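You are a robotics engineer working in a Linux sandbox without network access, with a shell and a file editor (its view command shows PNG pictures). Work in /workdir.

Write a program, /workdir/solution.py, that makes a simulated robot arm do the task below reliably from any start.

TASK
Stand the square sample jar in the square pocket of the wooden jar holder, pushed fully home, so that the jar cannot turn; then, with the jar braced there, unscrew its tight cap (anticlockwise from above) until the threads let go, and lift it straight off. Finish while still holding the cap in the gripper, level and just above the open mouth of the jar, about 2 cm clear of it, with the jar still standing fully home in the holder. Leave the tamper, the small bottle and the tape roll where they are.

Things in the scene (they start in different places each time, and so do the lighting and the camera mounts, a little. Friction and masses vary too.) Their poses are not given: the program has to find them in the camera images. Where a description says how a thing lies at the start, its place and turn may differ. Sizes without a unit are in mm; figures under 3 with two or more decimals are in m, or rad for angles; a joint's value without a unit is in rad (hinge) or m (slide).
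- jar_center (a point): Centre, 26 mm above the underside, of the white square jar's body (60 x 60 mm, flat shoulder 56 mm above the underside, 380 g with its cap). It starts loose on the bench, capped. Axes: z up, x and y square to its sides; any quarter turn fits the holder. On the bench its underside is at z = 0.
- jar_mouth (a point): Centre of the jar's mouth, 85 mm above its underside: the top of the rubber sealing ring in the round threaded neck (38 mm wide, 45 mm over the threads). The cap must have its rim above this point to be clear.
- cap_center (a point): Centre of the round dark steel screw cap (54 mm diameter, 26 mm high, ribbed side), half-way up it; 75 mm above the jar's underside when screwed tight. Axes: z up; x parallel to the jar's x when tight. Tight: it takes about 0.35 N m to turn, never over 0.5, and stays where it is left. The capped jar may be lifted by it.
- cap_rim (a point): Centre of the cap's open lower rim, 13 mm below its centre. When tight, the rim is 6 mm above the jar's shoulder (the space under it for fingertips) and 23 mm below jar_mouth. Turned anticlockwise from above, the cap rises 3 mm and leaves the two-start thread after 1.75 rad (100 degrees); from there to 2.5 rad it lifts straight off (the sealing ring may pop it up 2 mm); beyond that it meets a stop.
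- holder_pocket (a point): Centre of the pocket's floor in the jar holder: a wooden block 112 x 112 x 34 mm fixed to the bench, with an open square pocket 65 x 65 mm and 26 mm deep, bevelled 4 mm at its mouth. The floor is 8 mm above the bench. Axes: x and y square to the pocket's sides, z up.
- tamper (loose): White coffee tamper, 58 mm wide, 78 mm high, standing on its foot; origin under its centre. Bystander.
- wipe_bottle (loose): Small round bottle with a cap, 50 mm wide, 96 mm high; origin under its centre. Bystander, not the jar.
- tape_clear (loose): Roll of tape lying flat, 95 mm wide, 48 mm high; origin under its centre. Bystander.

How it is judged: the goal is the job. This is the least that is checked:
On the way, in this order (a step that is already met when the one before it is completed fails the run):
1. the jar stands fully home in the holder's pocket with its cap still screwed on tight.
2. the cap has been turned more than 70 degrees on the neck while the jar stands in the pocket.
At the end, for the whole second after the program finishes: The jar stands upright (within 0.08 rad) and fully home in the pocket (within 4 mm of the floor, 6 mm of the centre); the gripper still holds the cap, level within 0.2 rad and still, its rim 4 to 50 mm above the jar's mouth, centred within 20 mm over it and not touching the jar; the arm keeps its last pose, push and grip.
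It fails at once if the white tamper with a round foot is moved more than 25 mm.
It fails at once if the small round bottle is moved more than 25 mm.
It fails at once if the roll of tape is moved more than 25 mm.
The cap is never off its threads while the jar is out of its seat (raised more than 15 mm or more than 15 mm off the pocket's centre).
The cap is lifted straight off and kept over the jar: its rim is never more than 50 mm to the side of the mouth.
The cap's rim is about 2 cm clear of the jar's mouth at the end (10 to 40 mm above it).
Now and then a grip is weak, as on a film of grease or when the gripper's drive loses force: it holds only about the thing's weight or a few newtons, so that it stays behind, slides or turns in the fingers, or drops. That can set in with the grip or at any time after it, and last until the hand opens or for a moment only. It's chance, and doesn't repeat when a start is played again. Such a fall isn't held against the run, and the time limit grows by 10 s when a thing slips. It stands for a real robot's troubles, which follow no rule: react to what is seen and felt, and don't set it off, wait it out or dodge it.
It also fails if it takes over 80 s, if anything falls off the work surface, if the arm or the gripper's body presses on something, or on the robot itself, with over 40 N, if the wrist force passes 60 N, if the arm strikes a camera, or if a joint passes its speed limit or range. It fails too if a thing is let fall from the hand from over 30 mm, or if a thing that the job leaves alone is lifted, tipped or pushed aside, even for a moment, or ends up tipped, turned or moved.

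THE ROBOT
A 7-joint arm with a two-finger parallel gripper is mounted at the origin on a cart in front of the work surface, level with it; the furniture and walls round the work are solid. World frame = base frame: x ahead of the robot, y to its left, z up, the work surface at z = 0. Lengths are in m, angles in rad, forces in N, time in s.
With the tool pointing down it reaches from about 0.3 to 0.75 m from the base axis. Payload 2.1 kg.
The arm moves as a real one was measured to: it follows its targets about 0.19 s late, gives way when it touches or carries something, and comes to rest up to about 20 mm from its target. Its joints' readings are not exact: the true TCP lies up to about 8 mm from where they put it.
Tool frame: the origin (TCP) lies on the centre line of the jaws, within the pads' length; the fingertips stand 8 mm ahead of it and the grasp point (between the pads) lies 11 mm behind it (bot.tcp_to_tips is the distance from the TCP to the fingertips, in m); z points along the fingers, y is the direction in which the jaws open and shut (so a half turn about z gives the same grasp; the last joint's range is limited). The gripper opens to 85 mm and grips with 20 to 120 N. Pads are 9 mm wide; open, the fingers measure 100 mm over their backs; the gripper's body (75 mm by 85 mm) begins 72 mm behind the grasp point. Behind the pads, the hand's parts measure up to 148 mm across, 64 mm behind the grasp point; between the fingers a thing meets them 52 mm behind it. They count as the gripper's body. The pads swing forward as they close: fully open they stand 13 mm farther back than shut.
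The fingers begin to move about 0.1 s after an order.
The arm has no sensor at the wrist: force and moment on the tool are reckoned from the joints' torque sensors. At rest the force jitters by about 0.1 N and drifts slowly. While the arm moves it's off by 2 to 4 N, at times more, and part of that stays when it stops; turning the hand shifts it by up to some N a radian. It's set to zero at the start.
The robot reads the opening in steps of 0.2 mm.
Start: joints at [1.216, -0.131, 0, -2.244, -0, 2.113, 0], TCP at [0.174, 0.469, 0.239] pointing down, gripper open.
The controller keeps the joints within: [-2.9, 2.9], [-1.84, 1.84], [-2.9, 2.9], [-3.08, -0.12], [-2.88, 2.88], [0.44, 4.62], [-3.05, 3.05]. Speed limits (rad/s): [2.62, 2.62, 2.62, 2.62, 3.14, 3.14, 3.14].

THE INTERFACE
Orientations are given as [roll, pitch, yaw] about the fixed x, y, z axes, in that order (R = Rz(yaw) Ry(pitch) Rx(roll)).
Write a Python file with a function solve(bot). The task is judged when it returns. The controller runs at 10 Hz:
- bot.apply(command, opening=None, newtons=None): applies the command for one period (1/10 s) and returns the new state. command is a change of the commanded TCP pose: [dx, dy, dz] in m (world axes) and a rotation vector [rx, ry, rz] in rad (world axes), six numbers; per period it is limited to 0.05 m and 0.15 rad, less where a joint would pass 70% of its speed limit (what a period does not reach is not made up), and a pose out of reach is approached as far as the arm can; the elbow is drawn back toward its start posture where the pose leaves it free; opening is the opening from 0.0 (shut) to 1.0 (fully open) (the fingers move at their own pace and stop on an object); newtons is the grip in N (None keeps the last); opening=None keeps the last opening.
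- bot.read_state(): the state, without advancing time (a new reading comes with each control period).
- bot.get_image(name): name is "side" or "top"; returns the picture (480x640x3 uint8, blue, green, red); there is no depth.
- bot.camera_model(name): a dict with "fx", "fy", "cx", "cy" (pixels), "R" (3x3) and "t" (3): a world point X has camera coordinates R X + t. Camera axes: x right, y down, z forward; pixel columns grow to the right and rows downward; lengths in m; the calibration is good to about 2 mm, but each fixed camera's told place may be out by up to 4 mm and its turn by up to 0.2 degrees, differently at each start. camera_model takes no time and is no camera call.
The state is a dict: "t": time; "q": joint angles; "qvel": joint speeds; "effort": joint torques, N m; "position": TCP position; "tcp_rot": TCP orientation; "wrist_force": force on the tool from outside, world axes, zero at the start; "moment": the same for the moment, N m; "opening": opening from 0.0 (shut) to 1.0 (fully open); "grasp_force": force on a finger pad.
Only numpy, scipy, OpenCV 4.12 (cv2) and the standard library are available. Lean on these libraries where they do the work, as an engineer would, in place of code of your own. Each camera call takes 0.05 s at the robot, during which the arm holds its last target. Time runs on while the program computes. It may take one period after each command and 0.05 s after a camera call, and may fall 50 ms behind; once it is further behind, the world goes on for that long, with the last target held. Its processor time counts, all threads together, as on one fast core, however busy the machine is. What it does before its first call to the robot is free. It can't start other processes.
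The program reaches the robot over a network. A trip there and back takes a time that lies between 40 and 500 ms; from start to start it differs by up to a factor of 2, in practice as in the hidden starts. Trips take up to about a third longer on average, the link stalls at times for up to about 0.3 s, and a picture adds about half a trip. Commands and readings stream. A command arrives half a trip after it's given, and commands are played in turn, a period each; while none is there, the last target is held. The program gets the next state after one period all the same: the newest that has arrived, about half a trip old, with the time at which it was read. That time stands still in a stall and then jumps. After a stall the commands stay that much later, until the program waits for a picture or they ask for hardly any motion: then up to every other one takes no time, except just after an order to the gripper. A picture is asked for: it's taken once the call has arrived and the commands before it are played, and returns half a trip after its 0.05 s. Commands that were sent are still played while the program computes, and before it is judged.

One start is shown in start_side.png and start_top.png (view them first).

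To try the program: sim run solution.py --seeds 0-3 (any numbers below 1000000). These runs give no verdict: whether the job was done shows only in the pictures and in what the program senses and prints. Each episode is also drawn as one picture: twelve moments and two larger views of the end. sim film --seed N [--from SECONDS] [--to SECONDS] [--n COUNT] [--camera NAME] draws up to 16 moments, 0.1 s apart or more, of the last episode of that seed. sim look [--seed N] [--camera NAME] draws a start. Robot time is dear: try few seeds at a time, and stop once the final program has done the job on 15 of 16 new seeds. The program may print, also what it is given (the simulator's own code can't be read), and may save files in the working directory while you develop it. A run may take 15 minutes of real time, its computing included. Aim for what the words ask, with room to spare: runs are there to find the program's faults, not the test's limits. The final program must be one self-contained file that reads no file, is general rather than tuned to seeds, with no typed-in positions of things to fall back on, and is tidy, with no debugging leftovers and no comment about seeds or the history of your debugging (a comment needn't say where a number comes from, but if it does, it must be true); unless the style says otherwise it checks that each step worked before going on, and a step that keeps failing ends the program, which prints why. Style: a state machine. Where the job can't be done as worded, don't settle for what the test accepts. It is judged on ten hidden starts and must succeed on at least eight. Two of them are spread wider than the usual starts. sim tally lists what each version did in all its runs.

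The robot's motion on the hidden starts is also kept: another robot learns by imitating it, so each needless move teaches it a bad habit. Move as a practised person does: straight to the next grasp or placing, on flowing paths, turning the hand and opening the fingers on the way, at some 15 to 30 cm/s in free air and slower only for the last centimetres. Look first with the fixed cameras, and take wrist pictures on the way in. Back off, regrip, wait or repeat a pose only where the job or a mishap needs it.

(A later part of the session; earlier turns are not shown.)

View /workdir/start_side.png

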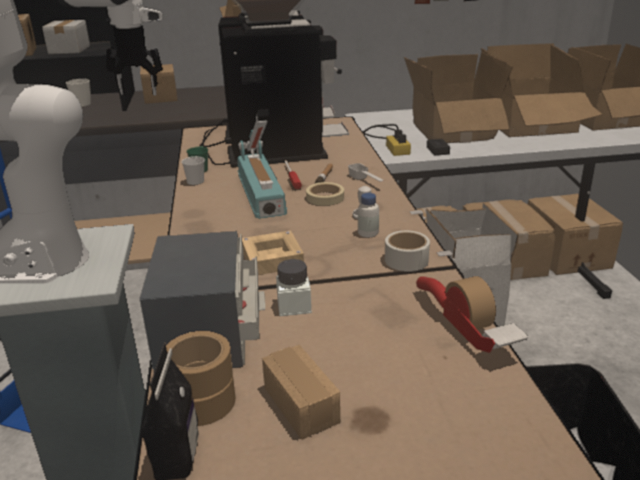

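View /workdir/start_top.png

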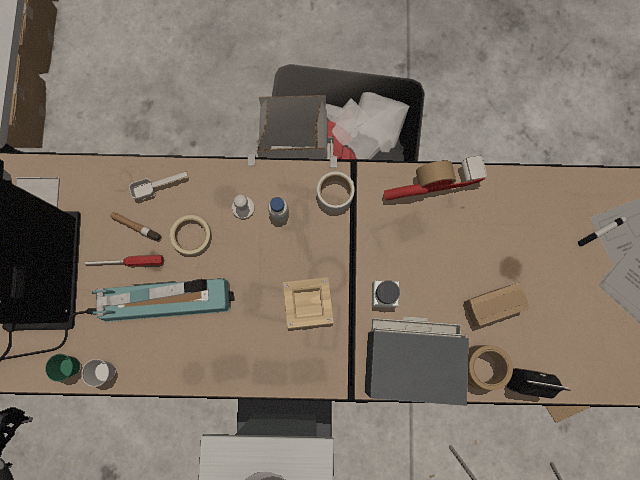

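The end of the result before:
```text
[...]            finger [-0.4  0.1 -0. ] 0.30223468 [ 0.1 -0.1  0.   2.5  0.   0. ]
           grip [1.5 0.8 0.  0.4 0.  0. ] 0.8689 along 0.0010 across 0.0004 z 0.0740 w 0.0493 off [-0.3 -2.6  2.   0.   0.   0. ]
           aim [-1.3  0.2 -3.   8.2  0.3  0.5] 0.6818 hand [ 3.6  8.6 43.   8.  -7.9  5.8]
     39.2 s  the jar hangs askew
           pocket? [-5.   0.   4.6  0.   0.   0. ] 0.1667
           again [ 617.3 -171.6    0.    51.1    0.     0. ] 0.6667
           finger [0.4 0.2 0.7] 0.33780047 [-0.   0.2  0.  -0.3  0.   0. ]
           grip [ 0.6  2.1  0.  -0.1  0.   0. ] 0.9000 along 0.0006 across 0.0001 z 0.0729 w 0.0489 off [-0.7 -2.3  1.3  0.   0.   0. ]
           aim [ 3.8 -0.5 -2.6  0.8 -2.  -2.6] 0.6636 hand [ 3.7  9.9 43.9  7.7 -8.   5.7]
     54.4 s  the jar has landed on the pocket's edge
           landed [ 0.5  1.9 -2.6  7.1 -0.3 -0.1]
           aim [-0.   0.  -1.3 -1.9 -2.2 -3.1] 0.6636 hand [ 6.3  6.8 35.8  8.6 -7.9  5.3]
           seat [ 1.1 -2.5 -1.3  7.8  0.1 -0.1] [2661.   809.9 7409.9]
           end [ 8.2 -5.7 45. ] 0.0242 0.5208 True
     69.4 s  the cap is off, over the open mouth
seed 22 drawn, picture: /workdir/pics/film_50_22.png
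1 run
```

```bash
cd /workdir && cat > show2.py <<'P'
import pickle,sys,numpy as np
log=pickle.load(open('data/run%s.pkl'%sys.argv[1],'rb'))[0]
t0,t1=float(sys.argv[2]),float(sys.argv[3]); ev=int(sys.argv[4]) if len(sys.argv)>4 else 1
for tag,c,s,sag,lag,cmd,lift in [l for l in log if t0<=l[2]['t']<=t1][::ev]:
    p=s['position']*1e3;r=s['tcp_rot']
    f=lambda v,k=1,w=5:' '.join('%*.*f'%(w,k,x) for x in v)
    print('%-6s %5.2f g'%(tag[:6],s['t']),f(c[:3]*1e3,0,4),'%5.2f'%c[3],'|e',f(p-c[:3]*1e3),'yaw %5.2f q7 %5.2f'%(r[2],s['q'][6]),'|F',f(s['wrist_force'],1,4),'Mz %.2f t7 %.2f'%(s['moment'][2],s['effort'][6]),'| %.1f %.0f'%(s['opening']*85,s['grasp_force']),'lag %.1f'%lag)
P
python3 show2.py 22 12.6 39.5 2; cat sp.py dr.py
```

View /workdir/pics/film_50_22.png

```text
press_ 12.70 g  588  -39   80 -1.16 |e   1.0   1.9   0.8 yaw -1.16 q7  1.08 |F  1.2  0.6  8.0 Mz -0.05 t7 -0.08 | 49.6 114 lag 4.8
unscre 12.89 g  588  -39   80 -1.14 |e   1.0   1.9   0.8 yaw -1.16 q7  1.08 |F  1.2  1.2  9.5 Mz 0.02 t7 0.37 | 49.6 114 lag 4.8
unscre 13.09 g  588  -39   80 -0.97 |e   0.9   1.7   0.7 yaw -1.16 q7  1.08 |F  1.2  1.5  9.4 Mz 0.04 t7 0.49 | 49.6 114 lag 4.8
unscre 13.30 g  588  -39   80 -0.71 |e   0.8   1.5   0.7 yaw -1.15 q7  1.08 |F  1.4  1.1  8.3 Mz 0.03 t7 -0.58 | 49.6 114 lag 4.8
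unscre 13.50 g  588  -39   80 -0.45 |e   0.8   0.8   1.0 yaw -1.02 q7  0.95 |F  1.0  1.9  5.0 Mz 0.15 t7 -0.45 | 49.6 112 lag 4.8
unscre 13.70 g  588  -39   80 -0.19 |e  -0.0   0.1   1.4 yaw -0.78 q7  0.72 |F -1.4  2.8  5.5 Mz 0.32 t7 -0.14 | 49.6 112 lag 4.8
unscre 13.90 g  589  -38   80  0.07 |e  -3.9  -0.3  -1.3 yaw -0.52 q7  0.47 |F -1.1  2.2  1.4 Mz 0.42 t7 -0.07 | 49.6 112 lag 4.8
regrip 14.09 g  585  -39   79 -0.52 |e  -2.1  -1.0  -1.3 yaw -0.27 q7  0.23 |F -1.0  1.1  0.1 Mz 0.26 t7 -0.28 | 59.5 0 lag 4.8
regrip 14.30 g  586  -38   80 -0.52 |e  -2.9  -1.0  -1.3 yaw -0.03 q7 -0.01 |F -0.4  0.3  1.0 Mz 0.09 t7 0.40 | 61.9 0 lag 4.8
regrip 14.49 g  589  -37   81 -0.52 |e  -6.0  -2.1  -1.9 yaw -0.03 q7 -0.01 |F -0.9  0.1  0.6 Mz 0.11 t7 0.54 | 72.3 0 lag 4.8
regrip 14.68 g  589  -37   81 -0.52 |e  -5.6  -2.0  -1.1 yaw -0.04 q7 -0.00 |F -0.8 -0.1  0.7 Mz 0.10 t7 0.52 | 72.3 0 lag 4.8
regrip 14.89 g  589  -37   81 -0.52 |e  -2.2  -0.7   1.5 yaw -0.06 q7  0.03 |F -1.9 -0.8  0.2 Mz 0.13 t7 0.83 | 72.3 0 lag 4.8
regrip 15.09 g  589  -37   81 -0.52 |e   1.6   0.2   3.4 yaw -0.14 q7  0.11 |F -1.7  0.5  0.7 Mz 0.27 t7 0.63 | 72.3 0 lag 4.8
regrip 15.30 g  589  -37   81 -0.52 |e   2.0   0.9   0.8 yaw -0.16 q7  0.12 |F -0.5  0.6  1.0 Mz 0.14 t7 0.58 | 72.3 0 lag 4.8
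regrip 15.48 g  589  -37   81 -0.52 |e   1.5  -0.2  -0.2 yaw -0.16 q7  0.12 |F -0.9  0.4  1.4 Mz 0.16 t7 0.52 | 72.3 0 lag 4.8
regrip 15.69 g  589  -37   81 -0.52 |e   0.3  -0.8  -0.4 yaw -0.16 q7  0.12 |F -1.2 -0.2  1.1 Mz 0.12 t7 0.39 | 72.3 0 lag 4.8
regrip 15.89 g  589  -37   81 -0.52 |e  -1.9  -0.7  -0.4 yaw -0.16 q7  0.12 |F -0.1 -0.3  1.5 Mz -0.01 t7 0.25 | 72.3 0 lag 4.8
regrip 16.08 g  589  -37   81 -0.52 |e  -1.9  -0.3  -0.4 yaw -0.16 q7  0.12 |F -0.0 -0.1  0.9 Mz -0.01 t7 0.24 | 72.3 0 lag 4.8
regrip 16.30 g  589  -37   81 -0.52 |e  -1.7   0.2   0.0 yaw -0.17 q7  0.12 |F  0.2 -0.2  0.6 Mz -0.03 t7 0.17 | 72.3 0 lag 4.8
regrip 16.50 g  589  -37   81 -0.52 |e  -1.5   0.1   0.5 yaw -0.17 q7  0.12 |F -0.1  0.3  0.3 Mz 0.08 t7 -0.05 | 55.2 0 lag 4.8
regrip 16.68 g  589  -37   81 -0.52 |e  -1.7  -0.1   1.8 yaw -0.17 q7  0.12 |F -0.5  0.3  1.1 Mz 0.05 t7 -0.19 | 49.1 115 lag 4.8
regrip 16.90 g  589  -37   81 -0.52 |e  -1.7  -0.0   1.8 yaw -0.17 q7  0.12 |F -0.6  0.1  1.4 Mz 0.08 t7 -0.29 | 49.1 115 lag 4.8
turn_t 17.08 g  589  -37   81 -0.49 |e  -1.7  -0.0   1.8 yaw -0.17 q7  0.12 |F -0.6 -0.0  1.6 Mz 0.07 t7 -0.38 | 49.1 115 lag 4.8
turn_t 17.29 g  589  -37   81 -0.38 |e  -1.7  -0.1   1.8 yaw -0.17 q7  0.12 |F -0.6 -0.4  1.6 Mz 0.02 t7 -0.46 | 49.1 115 lag 4.8
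turn_t 17.49 g  589  -37   81 -0.24 |e  -1.8  -0.7   1.8 yaw -0.14 q7  0.09 |F  0.5  1.1  1.5 Mz 0.07 t7 -0.44 | 49.1 115 lag 4.8
turn_t 17.70 g  589  -37   81 -0.10 |e  -1.7  -0.7   1.8 yaw -0.05 q7 -0.00 |F -0.5 -0.0  3.7 Mz 0.04 t7 -0.50 | 49.1 115 lag 4.8
turn_t 17.89 g  589  -37   81  0.04 |e  -1.6  -0.8   2.1 yaw  0.08 q7 -0.12 |F -2.3  1.7  4.1 Mz 0.36 t7 -0.10 | 49.1 115 lag 4.8
turn_t 18.10 g  589  -37   81  0.18 |e  -1.6  -1.1   2.3 yaw  0.22 q7 -0.27 |F -1.9  0.3  3.4 Mz 0.15 t7 -0.36 | 49.1 115 lag 4.8
turn_t 18.28 g  589  -37   81  0.32 |e  -1.5  -1.4   2.5 yaw  0.35 q7 -0.39 |F -0.7  1.0  4.7 Mz -0.02 t7 -0.43 | 49.1 115 lag 4.8
turn_t 18.49 g  589  -37   81  0.46 |e  -1.5  -1.6   2.6 yaw  0.49 q7 -0.53 |F -0.2 -0.0  3.4 Mz -0.13 t7 -0.68 | 49.1 115 lag 4.8
turn_t 18.68 g  589  -37   81  0.60 |e  -1.4  -1.9   2.8 yaw  0.62 q7 -0.65 |F -1.0  0.3  3.2 Mz -0.01 t7 -0.49 | 49.1 115 lag 4.8
turn_t 18.90 g  589  -37   81  0.74 |e  -1.4  -2.1   3.1 yaw  0.78 q7 -0.80 |F -1.4 -0.6  2.7 Mz 0.10 t7 -0.35 | 49.1 115 lag 4.8
turn_t 19.08 g  589  -37   81  0.88 |e  -1.5  -2.2   3.2 yaw  0.91 q7 -0.93 |F -1.2 -0.5  3.8 Mz 0.06 t7 -0.39 | 49.1 115 lag 4.8
turn_t 19.28 g  589  -37   81  1.02 |e  -1.3  -2.3   3.1 yaw  1.05 q7 -1.06 |F -3.3 -0.5  3.2 Mz 0.35 t7 -0.17 | 49.1 115 lag 4.8
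turn_t 19.48 g  589  -37   81  1.16 |e  -1.3  -2.5   3.2 yaw  1.19 q7 -1.20 |F -2.0  0.6  3.6 Mz 0.03 t7 -0.47 | 49.1 115 lag 4.8
turn_t 19.70 g  589  -37   81  1.30 |e  -0.8  -2.7   3.2 yaw  1.34 q7 -1.35 |F -2.1 -0.3  3.4 Mz 0.13 t7 -0.34 | 49.1 115 lag 4.8
turn_t 19.90 g  589  -37   81  1.44 |e  -0.6  -2.8   3.2 yaw  1.48 q7 -1.48 |F -1.4 -1.3  4.3 Mz 0.12 t7 -0.30 | 49.1 115 lag 4.8
turn_t 20.10 g  589  -37   81  1.58 |e  -0.4  -2.8   3.2 yaw  1.62 q7 -1.62 |F -3.0 -2.8  4.3 Mz 0.51 t7 0.05 | 49.1 115 lag 4.8
turn_t 20.29 g  589  -37   81  1.72 |e  -0.2  -2.6   3.2 yaw  1.75 q7 -1.75 |F -2.1 -0.3  4.1 Mz 0.04 t7 -0.41 | 49.1 115 lag 4.8
turn_t 20.50 g  589  -37   81  1.86 |e   0.0  -2.6   3.2 yaw  1.89 q7 -1.89 |F  1.0 -0.9  4.5 Mz -0.11 t7 -0.62 | 49.1 115 lag 4.8
turn_t 20.69 g  589  -37   81  2.00 |e   0.5  -3.2   3.3 yaw  2.03 q7 -2.02 |F  2.9 -1.4  2.3 Mz -0.29 t7 -0.76 | 49.1 115 lag 4.8
turn_t 20.88 g  589  -37   81  2.14 |e   1.0  -3.7   3.3 yaw  2.12 q7 -2.12 |F  1.2 -1.7  2.8 Mz -1.54 t7 -2.05 | 49.1 117 lag 4.8
turn_t 21.09 g  589  -37   81  2.14 |e   1.1  -4.3   3.3 yaw  2.22 q7 -2.22 |F  2.2 -0.4  4.1 Mz -1.86 t7 -3.04 | 49.1 118 lag 4.8
turn_t 21.30 g  589  -37   81  2.14 |e   1.7  -4.5   3.5 yaw  2.37 q7 -2.37 |F  3.5 -0.6  3.9 Mz -2.13 t7 -2.39 | 49.1 117 lag 4.8
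turn_t 21.50 g  589  -37   81  2.02 |e   2.1  -3.3   3.8 yaw  2.46 q7 -2.45 |F  1.7 -1.2  5.1 Mz -0.53 t7 -1.01 | 49.1 116 lag 4.8
turn_t 21.68 g  589  -37   81  1.92 |e   2.1  -3.1   3.9 yaw  2.47 q7 -2.47 |F  1.6 -0.7  5.5 Mz -0.61 t7 -0.92 | 49.1 116 lag 4.8
lift_o 21.90 g  589  -38   89  1.92 |e   1.9  -2.8  -4.6 yaw  2.42 q7 -2.42 |F  1.0 -1.2  5.2 Mz 0.17 t7 0.75 | 49.1 115 lag 4.8
lift_o 22.07 g  590  -39  102  1.92 |e   1.2  -0.5 -17.5 yaw  2.32 q7 -2.32 |F  0.4 -1.6  4.8 Mz 0.17 t7 0.52 | 49.1 115 lag 4.8
lift_o 22.30 g  591  -40  116  1.92 |e  -0.6   0.2 -31.1 yaw  2.30 q7 -2.31 |F  0.4 -0.9 -2.8 Mz 0.09 t7 0.04 | 49.1 115 lag 4.8
lift_o 22.50 g  591  -40  125  1.92 |e  -1.0   0.7 -35.4 yaw  2.29 q7 -2.31 |F  1.6 -0.1 -4.6 Mz 0.04 t7 -0.23 | 49.1 114 lag 4.8
lift_o 22.68 g  591  -41  126  1.92 |e  -0.6   0.4 -25.0 yaw  2.29 q7 -2.31 |F  1.4 -0.6 -4.7 Mz 0.14 t7 -0.30 | 49.1 114 lag 4.8
lift_o 22.88 g  591  -41  126  1.92 |e  -1.0  -0.0 -10.3 yaw  2.28 q7 -2.31 |F -0.8 -0.7 -2.4 Mz 0.14 t7 -0.25 | 49.1 114 lag 4.8
lift_o 23.10 g  591  -41  126  1.92 |e  -1.9  -0.4  -4.8 yaw  2.28 q7 -2.31 |F  0.5 -0.9 -3.9 Mz 0.14 t7 0.08 | 49.1 114 lag 4.8
lift_o 23.30 g  591  -41  126  1.92 |e  -2.6   0.1  -5.1 yaw  2.27 q7 -2.31 |F  0.1 -0.5 -4.1 Mz 0.10 t7 0.25 | 49.1 114 lag 4.8
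lift_o 23.50 g  591  -41  126  1.92 |e  -3.1   0.5  -5.2 yaw  2.27 q7 -2.31 |F -0.6 -0.4 -3.8 Mz 0.10 t7 0.17 | 49.1 114 lag 4.8
lift_o 23.68 g  591  -41  126  1.92 |e  -2.9   0.2  -4.5 yaw  2.27 q7 -2.31 |F -0.8 -0.7 -3.8 Mz 0.13 t7 0.04 | 49.1 114 lag 4.8
lift_o 23.90 g  591  -41  126  1.92 |e  -1.9  -0.1  -2.9 yaw  2.26 q7 -2.31 |F  0.0 -0.3 -3.7 Mz 0.05 t7 -0.05 | 49.1 114 lag 4.8
lift_o 24.08 g  591  -41  126  1.92 |e  -1.2   0.2  -1.9 yaw  2.26 q7 -2.31 |F  0.1 -0.5 -3.7 Mz 0.08 t7 -0.10 | 49.1 114 lag 4.8
set_do 25.20 g  591  -41  131  1.91 |e  -0.3   0.8  -5.5 yaw  2.26 q7 -2.31 |F -0.8  0.0 -3.4 Mz 0.02 t7 -0.20 | 49.1 114 lag 4.6
set_do 25.41 g  593  -49  140  1.78 |e  -1.8   8.3 -14.9 yaw  2.26 q7 -2.31 |F -0.8  0.0 -3.6 Mz 0.01 t7 -0.19 | 49.1 114 lag 4.6
set_do 25.59 g  596  -64  142  1.54 |e  -4.3  23.2 -15.0 yaw  2.26 q7 -2.31 |F -0.6 -0.0 -3.7 Mz 0.03 t7 0.42 | 49.1 114 lag 4.6
set_do 25.79 g  599  -79  142  1.28 |e  -5.7  34.9  -7.3 yaw  2.18 q7 -2.25 |F  1.4  1.5 -4.1 Mz -0.21 t7 0.39 | 49.1 114 lag 4.6
set_do 26.00 g  602  -95  142  1.02 |e  -6.5  38.0   0.2 yaw  1.98 q7 -2.07 |F  0.5  0.6 -2.6 Mz -0.09 t7 0.45 | 49.1 114 lag 4.6
set_do 26.20 g  605 -111  142  0.76 |e  -9.8  37.2   3.2 yaw  1.74 q7 -1.86 |F -0.1 -0.4 -2.3 Mz 0.09 t7 0.63 | 49.1 114 lag 4.6
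set_do 26.40 g  608 -127  142  0.50 |e -10.6  37.3   3.3 yaw  1.48 q7 -1.64 |F -2.4 -1.3 -3.1 Mz 0.44 t7 1.06 | 49.1 114 lag 4.6
set_do 26.59 g  611 -142  142  0.24 |e  -9.0  38.4   0.1 yaw  1.23 q7 -1.42 |F -1.3 -0.1 -2.8 Mz 0.24 t7 0.76 | 49.1 114 lag 4.6
set_do 26.79 g  614 -158  142 -0.02 |e  -8.1  38.6  -1.4 yaw  0.97 q7 -1.19 |F -1.0  1.1 -3.6 Mz 0.14 t7 0.63 | 49.1 114 lag 4.6
set_do 27.00 g  617 -174  142 -0.28 |e  -7.8  37.8  -0.7 yaw  0.70 q7 -0.96 |F -1.0 -0.4 -5.0 Mz 0.20 t7 0.71 | 49.1 114 lag 4.6
set_do 27.20 g  619 -185  142 -0.47 |e  -7.0  33.8  -0.2 yaw  0.44 q7 -0.73 |F -2.1  0.9 -3.7 Mz 0.41 t7 0.87 | 49.1 114 lag 4.6
set_do 27.41 g  620 -188  142 -0.51 |e  -4.1  20.8  -0.2 yaw  0.17 q7 -0.50 |F -0.2  0.1 -3.7 Mz 0.05 t7 0.45 | 49.1 114 lag 4.6
set_do 27.60 g  620 -188  142 -0.51 |e  -1.1   8.5  -0.4 yaw -0.03 q7 -0.32 |F  0.0  1.2 -3.7 Mz 0.18 t7 0.55 | 49.1 114 lag 4.6
set_do 27.79 g  620 -188  142 -0.51 |e   1.7   2.4  -1.1 yaw -0.13 q7 -0.24 |F -0.3  3.1 -4.8 Mz 0.48 t7 0.93 | 49.1 114 lag 4.6
set_do 28.01 g  620 -188  142 -0.51 |e   2.4   1.4  -1.6 yaw -0.15 q7 -0.22 |F -0.7  1.6 -5.1 Mz 0.29 t7 0.70 | 49.1 114 lag 4.6
set_do 28.21 g  620 -188  142 -0.51 |e   2.6   2.9  -2.3 yaw -0.15 q7 -0.21 |F -0.3  1.7 -4.1 Mz 0.29 t7 0.74 | 49.1 114 lag 4.6
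set_do 28.41 g  620 -188  142 -0.51 |e   2.9   4.0  -2.3 yaw -0.15 q7 -0.21 |F -0.1  0.8 -4.2 Mz 0.15 t7 0.56 | 49.1 114 lag 4.6
set_do 28.61 g  620 -188  142 -0.51 |e   3.4   3.9  -0.4 yaw -0.15 q7 -0.20 |F -0.7  1.0 -4.0 Mz 0.19 t7 0.61 | 49.1 114 lag 4.6
set_do 28.80 g  620 -188  142 -0.51 |e   3.9   2.4   0.3 yaw -0.16 q7 -0.19 |F -0.4  0.7 -4.2 Mz 0.15 t7 0.56 | 49.1 114 lag 4.6
set_do 29.00 g  620 -188  139 -0.51 |e   3.3   1.8   2.7 yaw -0.16 q7 -0.19 |F -0.3  1.4 -3.6 Mz 0.24 t7 0.70 | 49.1 114 lag 4.6
set_do 29.21 g  620 -188  128 -0.51 |e   2.3   2.7  13.8 yaw -0.16 q7 -0.19 |F -0.9  0.8 -3.3 Mz 0.20 t7 0.69 | 49.1 114 lag 4.6
set_do 29.40 g  620 -188  123 -0.51 |e   1.7   2.4  18.4 yaw -0.15 q7 -0.18 |F -0.9 -0.1 -3.1 Mz 0.09 t7 0.59 | 49.1 114 lag 4.6
set_do 29.61 g  620 -188  117 -0.51 |e  -0.5   0.7  16.9 yaw -0.15 q7 -0.18 |F -0.6  0.7 -3.4 Mz 0.16 t7 0.60 | 49.1 114 lag 4.6
set_do 29.80 g  620 -188  106 -0.51 |e  -1.5  -0.0  17.7 yaw -0.15 q7 -0.18 |F -1.6  1.0 -3.9 Mz 0.33 t7 0.84 | 49.1 114 lag 4.6
set_do 30.01 g  620 -188  101 -0.51 |e  -1.0   0.1  16.5 yaw -0.15 q7 -0.18 |F -1.6  1.1 -3.7 Mz 0.32 t7 0.77 | 49.1 114 lag 4.6
set_do 30.21 g  620 -188   95 -0.51 |e  -0.7   0.1  16.0 yaw -0.15 q7 -0.18 |F -0.3  1.4 -3.2 Mz 0.22 t7 0.67 | 49.1 114 lag 4.6
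set_do 30.40 g  620 -188   84 -0.51 |e  -1.3   0.1  17.8 yaw -0.15 q7 -0.18 |F -0.4  1.3 -3.5 Mz 0.22 t7 0.67 | 49.1 114 lag 4.6
set_do 30.61 g  620 -188   79 -0.51 |e  -1.1   0.1  16.8 yaw -0.15 q7 -0.18 |F -0.3  1.5 -3.4 Mz 0.26 t7 0.66 | 49.1 114 lag 4.6
set_do 30.80 g  620 -188   72 -0.51 |e  -0.8   0.1  17.8 yaw -0.15 q7 -0.17 |F -1.2  1.7 -2.0 Mz 0.38 t7 0.80 | 49.1 114 lag 4.6
set_do 31.01 g  620 -188   72 -0.51 |e  -1.4   0.2   7.9 yaw -0.15 q7 -0.17 |F  0.7  1.6 -3.5 Mz 0.10 t7 0.52 | 49.1 114 lag 4.6
set_do 31.20 g  620 -188   72 -0.51 |e  -0.7   0.3   5.7 yaw -0.15 q7 -0.17 |F  0.5  0.9  0.8 Mz -0.03 t7 0.40 | 49.1 115 lag 4.6
find_a 31.40 g  619 -188   78 -0.15 |e   0.0   0.1  -0.1 yaw -0.15 q7 -0.17 |F  0.5  1.0  2.6 Mz -0.01 t7 0.41 | 49.1 115 lag 4.6
find_a 31.61 g  619 -188   78 -0.15 |e   0.0   0.1  -0.2 yaw -0.15 q7 -0.17 |F  0.9  0.8 -1.3 Mz -0.02 t7 -0.85 | 50.7 69 lag 4.6
reach  32.33 g  619 -188   79 -0.15 |e   1.2   0.5   2.1 yaw -0.04 q7 -0.25 |F -1.1 -1.2 -0.9 Mz 0.00 t7 -0.49 | 85.1 0 lag 4.6
reach  32.52 g  619 -188   89 -0.15 |e   1.3   0.5  -8.6 yaw -0.04 q7 -0.25 |F -1.0 -1.3 -0.8 Mz -0.01 t7 -0.46 | 85.1 0 lag 4.6
reach  32.73 g  618 -188  107 -0.16 |e   2.4   1.3 -26.6 yaw -0.04 q7 -0.25 |F -1.7 -1.0 -0.3 Mz 0.07 t7 -0.29 | 85.1 0 lag 4.6
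reach  32.91 g  617 -189  112 -0.18 |e   5.5   1.9 -27.3 yaw -0.04 q7 -0.25 |F -1.3 -0.2 -0.9 Mz 0.19 t7 0.09 | 85.1 0 lag 4.6
reach  33.10 g  617 -189  110 -0.18 |e   5.9   1.5  -8.5 yaw -0.04 q7 -0.25 |F -0.2 -0.5  0.0 Mz -0.01 t7 0.12 | 85.1 0 lag 4.6
grip   33.77 g  617 -189  109 -0.18 |e   0.5   0.2  10.2 yaw -0.05 q7 -0.25 |F -0.9  0.8  0.6 Mz 0.19 t7 0.51 | 85.1 0 lag 4.6
grip   33.96 g  617 -189  100 -0.18 |e   0.1   0.3  19.0 yaw -0.05 q7 -0.25 |F -0.4  0.7  0.7 Mz 0.16 t7 0.51 | 85.1 0 lag 4.6
grip   34.16 g  617 -189   88 -0.18 |e  -0.1   0.4  30.5 yaw -0.05 q7 -0.25 |F -0.2  0.8  1.0 Mz 0.16 t7 0.49 | 85.1 0 lag 4.6
grip   34.38 g  617 -189   77 -0.18 |e  -0.4   0.8  35.2 yaw -0.05 q7 -0.25 |F  0.2  0.2  1.8 Mz 0.03 t7 0.39 | 85.1 0 lag 4.6
grip   34.58 g  617 -189   75 -0.18 |e  -1.0   1.6  22.5 yaw -0.05 q7 -0.25 |F -0.2  1.4  2.1 Mz 0.19 t7 0.62 | 85.1 0 lag 4.6
grip   34.77 g  617 -189   75 -0.18 |e  -2.0   2.2   8.7 yaw -0.05 q7 -0.25 |F  0.7  0.6 -0.3 Mz 0.00 t7 0.44 | 85.1 0 lag 4.6
grip   34.98 g  617 -189   75 -0.18 |e  -2.6   2.4   2.1 yaw -0.04 q7 -0.25 |F  0.6  1.2 -1.0 Mz 0.06 t7 0.46 | 85.1 0 lag 4.6
grip   35.17 g  617 -189   75 -0.18 |e  -2.3   2.3   2.1 yaw -0.04 q7 -0.25 |F  1.0  0.7 -0.5 Mz -0.04 t7 0.37 | 85.1 0 lag 4.6
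grip   35.38 g  617 -189   75 -0.18 |e   0.1   2.0   3.8 yaw -0.04 q7 -0.25 |F -0.0  1.3 -0.6 Mz 0.18 t7 0.62 | 85.1 0 lag 4.6
grip   35.58 g  617 -189   75 -0.18 |e   0.9   1.9   3.2 yaw -0.04 q7 -0.25 |F  0.1  0.8 -1.0 Mz 0.10 t7 0.53 | 85.1 0 lag 4.6
grip   35.78 g  617 -189   75 -0.18 |e   0.6   2.1   2.1 yaw -0.04 q7 -0.25 |F -0.0  1.2 -1.0 Mz 0.18 t7 0.66 | 85.1 0 lag 4.6
grip   35.98 g  617 -189   75 -0.18 |e   0.7   2.2   1.2 yaw -0.04 q7 -0.25 |F  0.2  1.7 -1.1 Mz 0.18 t7 0.60 | 85.1 0 lag 4.6
grip   36.17 g  617 -189   75 -0.18 |e   0.8   2.2   0.3 yaw -0.05 q7 -0.25 |F  0.3  1.3 -1.3 Mz 0.14 t7 0.60 | 85.1 0 lag 4.6
grip   36.38 g  617 -189   75 -0.18 |e   0.9   2.2   0.0 yaw -0.05 q7 -0.25 |F  0.2  1.3 -1.6 Mz 0.13 t7 0.62 | 85.1 0 lag 4.6
grip   36.58 g  617 -189   75 -0.18 |e   1.1   2.1   0.1 yaw -0.05 q7 -0.25 |F  0.3  1.3 -1.9 Mz 0.14 t7 0.61 | 69.1 0 lag 4.6
carry  37.24 g  618 -189   81 -0.16 |e   2.0   1.4  -4.9 yaw -0.05 q7 -0.25 |F -0.2  0.9  1.1 Mz 0.03 t7 0.54 | 49.3 115 lag 4.6
carry  37.45 g  619 -186  105 -0.10 |e   1.3  -1.7 -28.9 yaw -0.05 q7 -0.25 |F -0.4  0.8  0.6 Mz 0.03 t7 0.11 | 49.3 115 lag 4.6
carry  37.64 g  615 -164  129 -0.14 |e   5.0 -23.6 -51.5 yaw -0.03 q7 -0.26 |F  0.3  0.3 -4.4 Mz -0.01 t7 -0.53 | 49.3 114 lag 4.6
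carry  37.84 g  607 -119  134 -0.31 |e  13.6 -67.7 -43.1 yaw  0.02 q7 -0.30 |F -0.6  2.5 -5.2 Mz 0.46 t7 0.21 | 49.3 114 lag 4.7
carry  38.04 g  598  -74  134 -0.48 |e  21.1 -101.9 -14.7 yaw  0.01 q7 -0.26 |F -1.0 -1.0 -1.5 Mz 0.28 t7 0.99 | 49.3 114 lag 4.9
carry  38.25 g  593  -44  133 -0.60 |e  22.9 -88.7   3.5 yaw -0.14 q7 -0.00 |F -0.4 -1.7 -1.1 Mz -0.04 t7 0.50 | 49.3 114 lag 4.8
carry  38.44 g  591  -33  129 -0.64 |e  15.7 -44.8   6.8 yaw -0.30 q7  0.28 |F -0.1  1.1 -3.4 Mz -0.00 t7 0.39 | 49.3 114 lag 4.7
carry  38.64 g  591  -32  124 -0.65 |e   6.6  -7.4   7.5 yaw -0.43 q7  0.49 |F  0.1  2.3 -4.3 Mz 0.09 t7 0.45 | 49.3 114 lag 4.5
set_do 39.30 g  591  -32  125 -0.65 |e  -1.9  -0.6   0.9 yaw -0.51 q7  0.60 |F  0.6  1.4 -4.3 Mz 0.16 t7 0.61 | 49.3 114 lag 4.6
set_do 39.48 g  592  -38  136 -0.62 |e  -3.0   5.5  -9.5 yaw -0.51 q7  0.60 |F  0.6  1.6 -4.3 Mz 0.19 t7 0.66 | 49.3 114 lag 4.6
import pickle,sys,cv2,numpy as np
from part_vision import *
L=[]
for seed in sys.argv[1:]:
  log,pics,M=pickle.load(open('data/run%s.pkl'%seed,'rb'))[:3]
  for tag,n,im,s in pics[2:]:
    V=View(im,M[n]); u,v=np.round(V.project(s['position']+[0,0,-0.02])).astype(int)
    if n=='top': c=cv2.resize(im[120:440,200:520],(384,384))
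    else:
        im=cv2.copyMakeBorder(im,100,100,100,100,0)
        c=cv2.resize(im[v+52:v+148,u+52:u+148],None,fx=4,fy=4,interpolation=cv2.INTER_CUBIC); c=(255*(c/255.)**.7).astype(np.uint8)
    cv2.putText(c,seed+' '+tag+' %.1f'%s['t'],(5,20),0,.6,(0,255,255),2);L.append(c)
while len(L)%5: L.append(L[0]*0)
cv2.imwrite('pics/z.png',np.vstack([np.hstack(L[i:i+5]) for i in range(0,len(L),5)]))
import pickle,sys,cv2,numpy as np
from part_vision import *
np.set_printoptions(suppress=True,precision=1,linewidth=200)
def draw(img, view, items, c, h=32, S=7):
    u, v = np.round(view.project(c)).astype(int)
    im = cv2.resize(img[v-h:v+h, u-h:u+h], None, fx=S, fy=S, interpolation=cv2.INTER_CUBIC); im=(255*(im/255.)**.7).astype(np.uint8)
    for s,pose in items:
        p = (view.hull(s, pose) - [u-h, v-h] + 0.5) * S - 0.5
        cv2.polylines(im, [np.round(p*16).astype(np.int32)], True, (0, 255, 0), 1, cv2.LINE_AA, 4)
    return im
```

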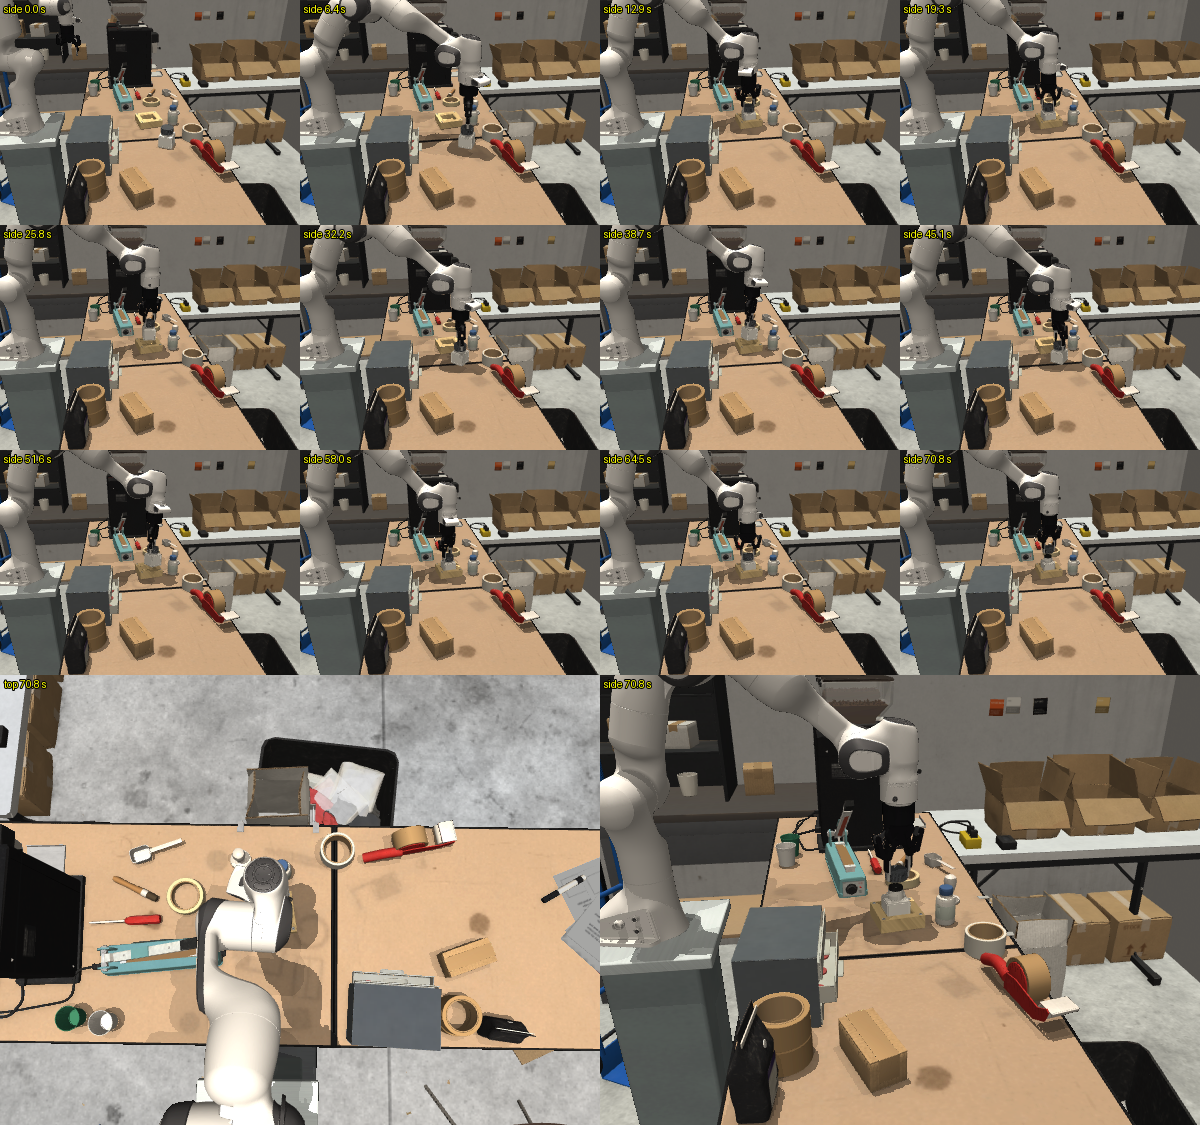

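```bash
cd /workdir && cat > yw.py <<'P'
from dr import *
import itertools
exec(open('full.py').read())
def DBG(*a): pass
from scipy.spatial.transform import Rotation
ims=[]
for seed in (0,1,2,3,9,10,11,12,13,14,15,16,20,21,22):
    log,pics,M=pickle.load(open('data/run%s.pkl'%seed,'rb'))[:3]
    top=View(pics[0][2],M['top']);side=View(pics[1][2],M['side'])
    H,_=find_holder(top);J,_=find_jar(top)
    seen,_=fit(side,jar_edges,J,(X,Z),(6,4,2.5)); sh=fit(side,body_edges,seen,(X,Z),(2.5,1.5))[0]-J
    out=[]
    sight=np.arctan2(*(J[:2]-side.eye[:2])[::-1])
    v=View(pics[2][2],M['side'],sh[:3])
    for d in (-15,-8,0,8,15):
        p,m=fit(v,jar_edges,J+pose_of(yaw=d/57.3),(X,Y,YAW),(7,4,2,1.5)); p,m=fit(v,body_edges,p,(X,Y,YAW),(2,1.5))
        out.append('%5.1f(%.2f)'%((p[3]-J[3])*57.3,m))
    print(seed,'jar yaw %.1f rel %.1f holder rel %.1f'%(J[3]*57.3,wrap(J[3]-sight,QUARTER)*57.3,wrap(H[3]-np.arctan2(*(H[:2]-side.eye[:2])[::-1]),QUARTER)*57.3),*out)
P
python3 yw.py; python3 sp.py 20
```

View /workdir/pics/z.png

```text
0 jar yaw 73.1 rel -4.6 holder rel -26.3  -0.6(0.90)  -0.6(0.90)  -0.6(0.90)  -0.6(0.90)  -0.6(0.90)
1 jar yaw 16.1 rel 24.0 holder rel 29.9   3.1(0.87)   3.1(0.87)   3.1(0.87)   3.1(0.87)   3.1(0.87)
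2 jar yaw 25.0 rel 28.6 holder rel -16.5   0.2(0.73)   0.1(0.73)   0.1(0.73)   0.1(0.73)   0.2(0.73)
3 jar yaw 5.9 rel 16.1 holder rel 9.3   0.4(0.90)   0.4(0.90)   0.4(0.90)   0.4(0.90)   0.4(0.90)
9 jar yaw 49.7 rel -29.7 holder rel 18.6  -0.8(0.92)  -0.8(0.92)  -0.8(0.92)  -0.8(0.92)  -0.8(0.92)
10 jar yaw 68.1 rel -17.1 holder rel -16.3  -1.5(0.86)  -1.5(0.86)  -1.5(0.86)  -1.5(0.86)  -1.5(0.86)
11 jar yaw 25.3 rel 31.3 holder rel -18.9   0.9(0.90)   0.9(0.90)   0.9(0.90)   0.9(0.90)   0.9(0.90)
12 jar yaw 61.8 rel -23.2 holder rel -11.5  -0.3(0.70)  -0.3(0.70)  -0.3(0.70)  -0.3(0.70)  -0.3(0.70)
13 jar yaw 75.0 rel -9.5 holder rel -6.6  -2.8(0.90)  -2.8(0.90)  -2.8(0.90)  -2.8(0.90)  22.8(0.33)
14 jar yaw 80.4 rel -4.0 holder rel 29.2  -2.0(0.90)  -2.0(0.90)  -2.0(0.90)   8.3(0.55)   8.3(0.55)
15 jar yaw 83.9 rel -2.1 holder rel -19.6  -1.2(0.92)  -1.2(0.92)  -1.2(0.92)   4.4(0.78)   4.4(0.78)
16 jar yaw 25.0 rel 37.2 holder rel -3.6   1.1(0.72)   1.1(0.72)   1.1(0.72)   1.1(0.72)   1.1(0.72)
20 jar yaw 75.5 rel -7.9 holder rel 6.0  -1.6(0.98)  -1.6(0.98)  -1.6(0.98)  -1.6(0.98)  13.6(0.47)
21 jar yaw 64.5 rel -16.9 holder rel -17.4   0.1(0.93)   0.1(0.93)   0.1(0.93)   0.1(0.93)   0.1(0.93)
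22 jar yaw 63.3 rel -14.8 holder rel 16.3  -1.3(0.98)  -1.3(0.98)  -1.3(0.98)  -1.3(0.98)  -1.3(0.98)
```

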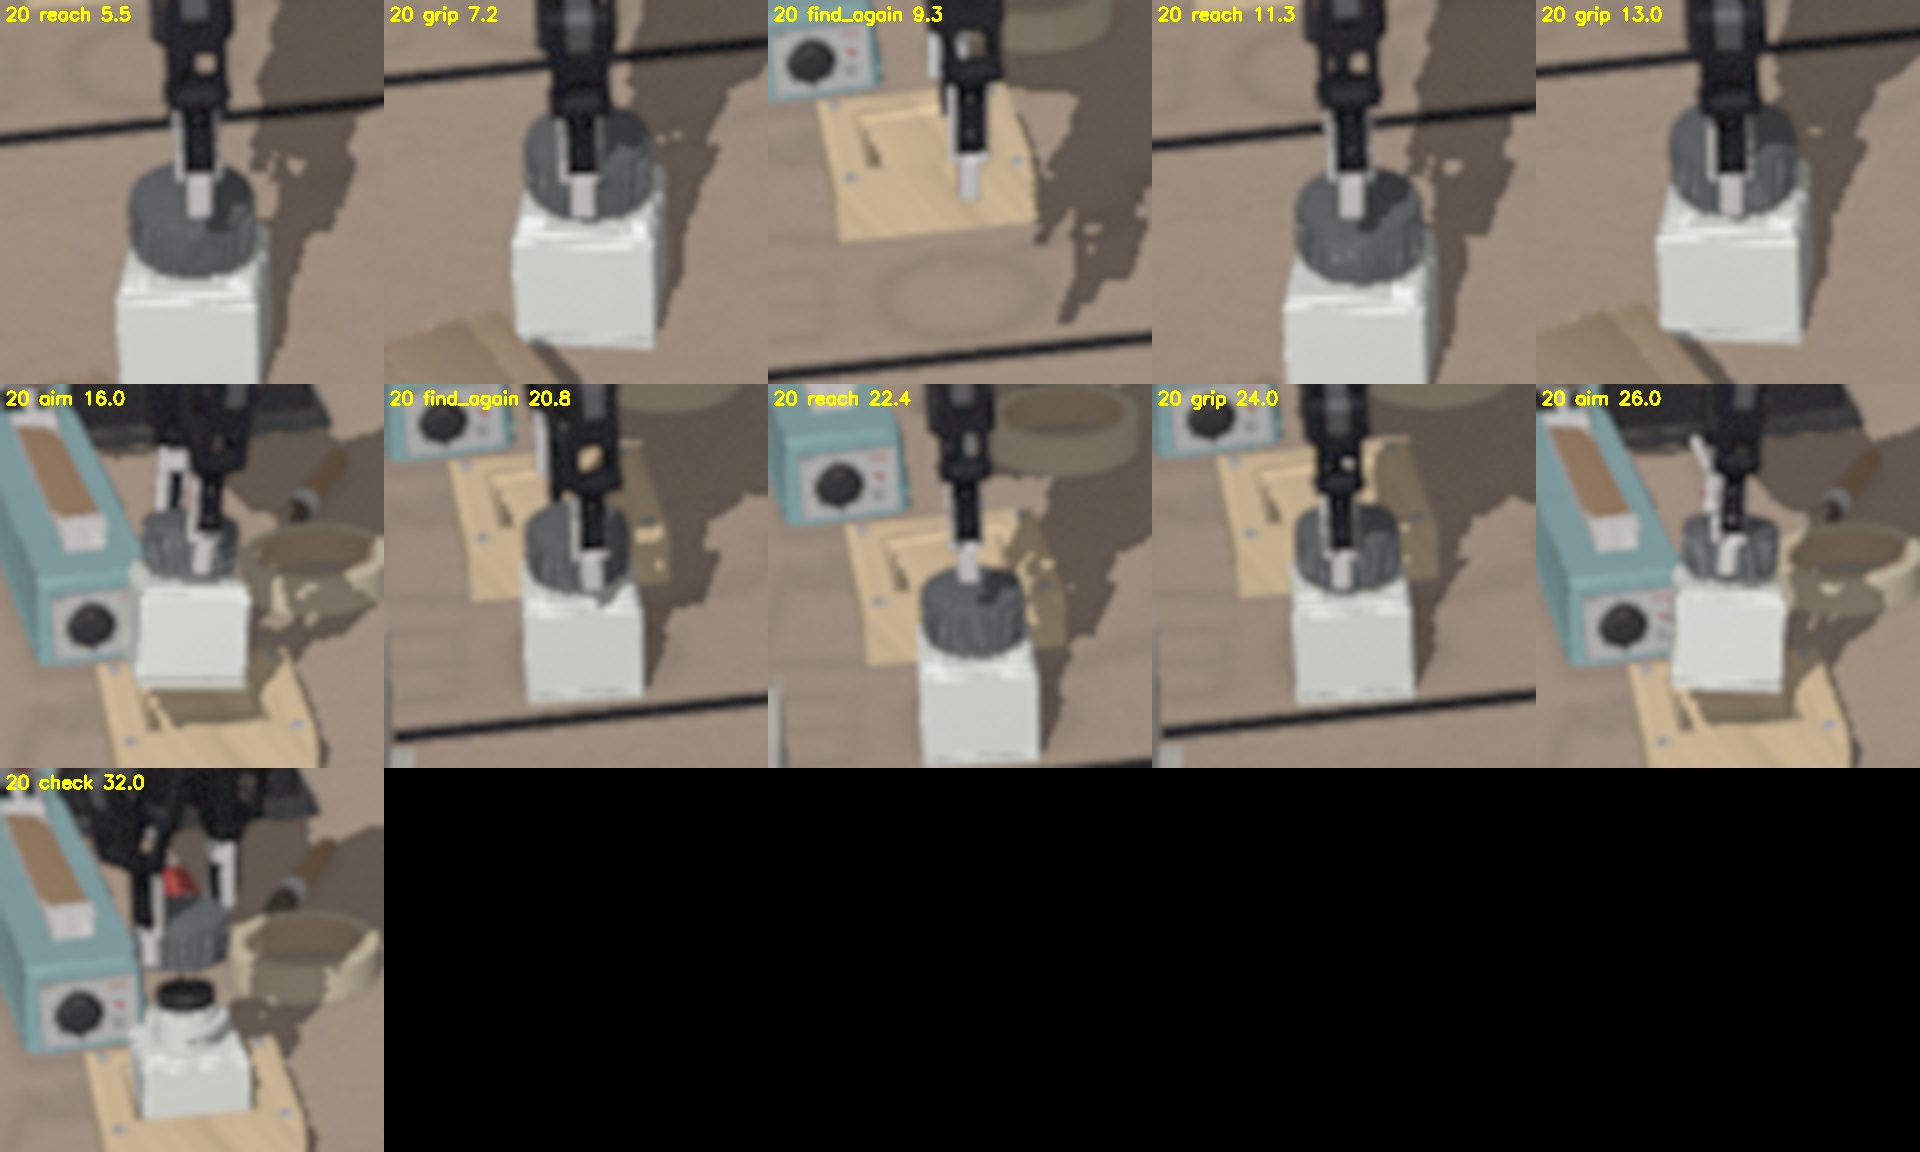

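```bash
cd /workdir && cat > am.py <<'P'
from dr import *
exec(open('full.py').read())
def DBG(*a): pass
from scipy.spatial.transform import Rotation
cases=[]
for seed in (0,1,2,3,9,10,11,12,13,14,15,16,20,21,22):
    log,pics,M=pickle.load(open('data/run%s.pkl'%seed,'rb'))[:3]
    top=View(pics[0][2],M['top']);side=View(pics[1][2],M['side'])
    H,_=find_holder(top);J,_=find_jar(top)
    seen,_=fit(side,jar_edges,J,(X,Z),(6,4,2.5)); sh=fit(side,body_edges,seen,(X,Z),(2.5,1.5))[0]-J
    seen,m=fit(side,holder_edges,H+sh,(X,Z)); 
    if m>.3: sh=seen-H
    for tag,n,im,s in pics:
        if tag!='aim': continue
        goal=[l[1] for l in log if l[2]['t']<=s['t']][-1]
        class B:
            def read_state(_): return s
        a=Arm(B()); a.goal=goal; hand=a.pose
        if abs(hand[3]-goal[3])>.05: continue
        tilted=abs(goal[4])>.01
        e=H+hand-goal; e[4:]=hand[4:]; e[2]=0.034+(0.015 if tilted else 0.010)+hand[2]-goal[2]
        if tilted: e[:2]+=-0.004*np.array([goal[5],-goal[4]])/.16
        cases.append((seed,im,M['side'],sh[:3],e,hand))
pickle.dump(cases,open('data/aims.pkl','wb'))
P
python3 am.py; cat > am2.py <<'P'
from dr import *
exec(open('full.py').read())
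cases=pickle.load(open('data/aims.pkl','rb'))
def e_new(view,pose):
    pts,n=outline(view, BODY, pose, 80, [view.hull(CAP, pose)])
    c=view.project(place(ring(0.012,0.025),pose))
    w0,b0,l0=(np.median(sample(ch,c)) for ch in (view.warm,view.blue,view.light))
    ch=np.sqrt((view.warm-w0)**2+(view.blue-b0)**2+(K*(view.light-l0))**2)
    return [(pts,n,ch,0.1)]+cap_edges(view,pose)
ims=[]
for seed,im,M,sh,e,hand in cases:
    v=View(im,M,sh); d=(e[:2]-v.eye[:2]); d/=np.linalg.norm(d); right=pose_of(d[1],-d[0]); swing=pose_of(0,0,0,0,*axes_of(hand)[:2,1])
    out=[];P=[]
    for edges,K,free in ((jar_edges,0,1),(e_new,0.15,1),(e_new,0.4,1),(e_new,0.25,0)):
        p,m=best_of(fit(v,edges,above(e,-sl),(0.002*right,Z,YAW,0.05*swing) if free else (0.002*right,Z,0.05*swing)) for sl in (0,0.012))
        out.append('%5.1f %5.1f y%5.1f s%5.1f (%.2f)|'%((p-e)@right*1e3,(p-e)[2]*1e3,(p-e)[3]*57.3,(p-e)@swing*57.3,m));P.append(p)
    print('%2d'%seed,*out)
    ims.append(draw(im,v,[(BODY,P[3]),(CAP,P[3])],e[:3]+[0,0,.04],30,5)); cv2.putText(ims[-1],str(seed),(5,20),0,.6,(0,255,255),2)
while len(ims)%6: ims.append(ims[0]*0)
cv2.imwrite('pics/z.png',np.vstack([np.hstack(ims[i:i+6]) for i in range(0,len(ims),6)]))
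P
python3 am2.py
```

View /workdir/pics/z.png

```text
 0   0.2   1.0 y  0.1 s  0.1 (0.59)|   0.4   0.9 y -0.7 s -0.1 (0.64)|   0.5   0.8 y -1.0 s -0.1 (0.63)|   0.5   1.0 y  0.0 s -0.3 (0.64)|
 1  -0.5  -1.7 y  1.2 s  0.5 (0.60)|  -0.7  -1.7 y  2.5 s  0.6 (0.61)|  -0.8  -1.9 y  3.5 s  0.7 (0.60)|  -0.5  -2.1 y  0.0 s  0.4 (0.57)|
 2  -1.6   2.4 y  2.0 s -1.5 (0.70)|  -1.4   2.2 y  1.1 s -1.7 (0.70)|  -1.1   2.0 y  0.1 s -1.9 (0.69)|  -1.2   2.2 y  0.0 s -1.8 (0.69)|
 3  -2.8  -1.0 y -1.7 s -0.2 (0.75)|  -3.1  -1.1 y -1.2 s  0.0 (0.75)|  -3.2  -1.0 y -0.8 s  0.1 (0.74)|  -3.1  -1.1 y  0.0 s -0.0 (0.75)|
 9  -1.3  -1.4 y -1.7 s -0.3 (0.77)|  -1.3  -1.4 y -1.0 s -0.3 (0.76)|  -1.6  -1.9 y -0.8 s  0.2 (0.69)|  -1.3  -1.2 y  0.0 s -0.2 (0.75)|
10  -0.6  -0.9 y -1.5 s -0.6 (0.72)|  -0.5  -0.8 y -1.9 s -0.6 (0.74)|  -0.5  -1.0 y -2.0 s -0.3 (0.73)|  -0.4  -0.6 y  0.0 s -0.5 (0.75)|
11  -2.8   3.3 y -1.8 s -0.8 (0.80)|  -2.9   3.2 y -2.2 s -0.8 (0.77)|  -2.9   3.1 y -2.4 s -0.7 (0.74)|  -2.7   3.4 y  0.0 s -1.3 (0.79)|
12  -1.7   1.1 y  2.2 s  0.9 (0.77)|  -1.4   1.0 y  1.1 s  0.7 (0.76)|  -1.4   0.9 y  0.9 s  0.6 (0.75)|  -1.4   1.0 y  0.0 s  0.8 (0.76)|
13  -1.3   3.9 y -0.9 s  0.9 (0.81)|  -1.3   3.9 y -1.3 s  1.0 (0.80)|  -1.3   3.9 y -1.4 s  1.0 (0.79)|  -1.1   4.1 y  0.0 s  0.6 (0.75)|
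14  -2.8  -2.1 y  5.7 s -0.1 (0.68)|  -2.8  -1.8 y  6.8 s -0.2 (0.68)|  -2.8  -1.7 y  6.5 s -0.1 (0.68)|  -4.0  -2.8 y  0.0 s  0.9 (0.63)|
15  -3.6   0.9 y -0.0 s -0.1 (0.66)|  -3.4   0.8 y -0.9 s -0.2 (0.63)|  -3.0   0.8 y -1.7 s -0.5 (0.63)|  -3.2   0.8 y  0.0 s -0.3 (0.66)|
16  -1.5  -0.6 y  0.4 s  0.9 (0.83)|  -1.4  -0.7 y -0.1 s  0.8 (0.81)|  -1.3  -0.7 y -0.3 s  0.6 (0.80)|  -1.3  -0.7 y  0.0 s  0.7 (0.83)|
16  -0.1  -0.6 y  0.5 s  0.3 (0.82)|  -0.1  -0.7 y  0.1 s  0.2 (0.83)|  -0.1  -0.7 y -0.4 s  0.2 (0.83)|  -0.1  -0.7 y  0.0 s  0.2 (0.83)|
20  -5.2   2.5 y  7.4 s -0.4 (0.66)|  -5.1   2.4 y  6.4 s -0.4 (0.68)|  -6.8   2.6 y  8.9 s  0.7 (0.73)|  -2.5   2.2 y  0.0 s -2.2 (0.59)|
20  -1.9   1.7 y  0.3 s -0.3 (0.71)|  -1.7   1.7 y -0.6 s -0.4 (0.72)|   0.2   1.6 y -4.8 s -1.8 (0.77)|  -2.0   1.8 y  0.0 s -0.3 (0.77)|
21  -2.0  -0.7 y -0.7 s  1.2 (0.74)|  -1.9  -0.8 y -1.2 s  1.1 (0.74)|  -1.7  -0.7 y -1.5 s  1.0 (0.73)|  -1.7  -0.8 y  0.0 s  1.0 (0.76)|
22  -2.0  -1.1 y  0.5 s  1.7 (0.65)|  -2.1  -1.1 y  1.3 s  1.7 (0.64)|  -2.3  -1.0 y  2.4 s  1.5 (0.62)|  -2.5  -0.9 y  0.0 s  2.3 (0.65)|
```

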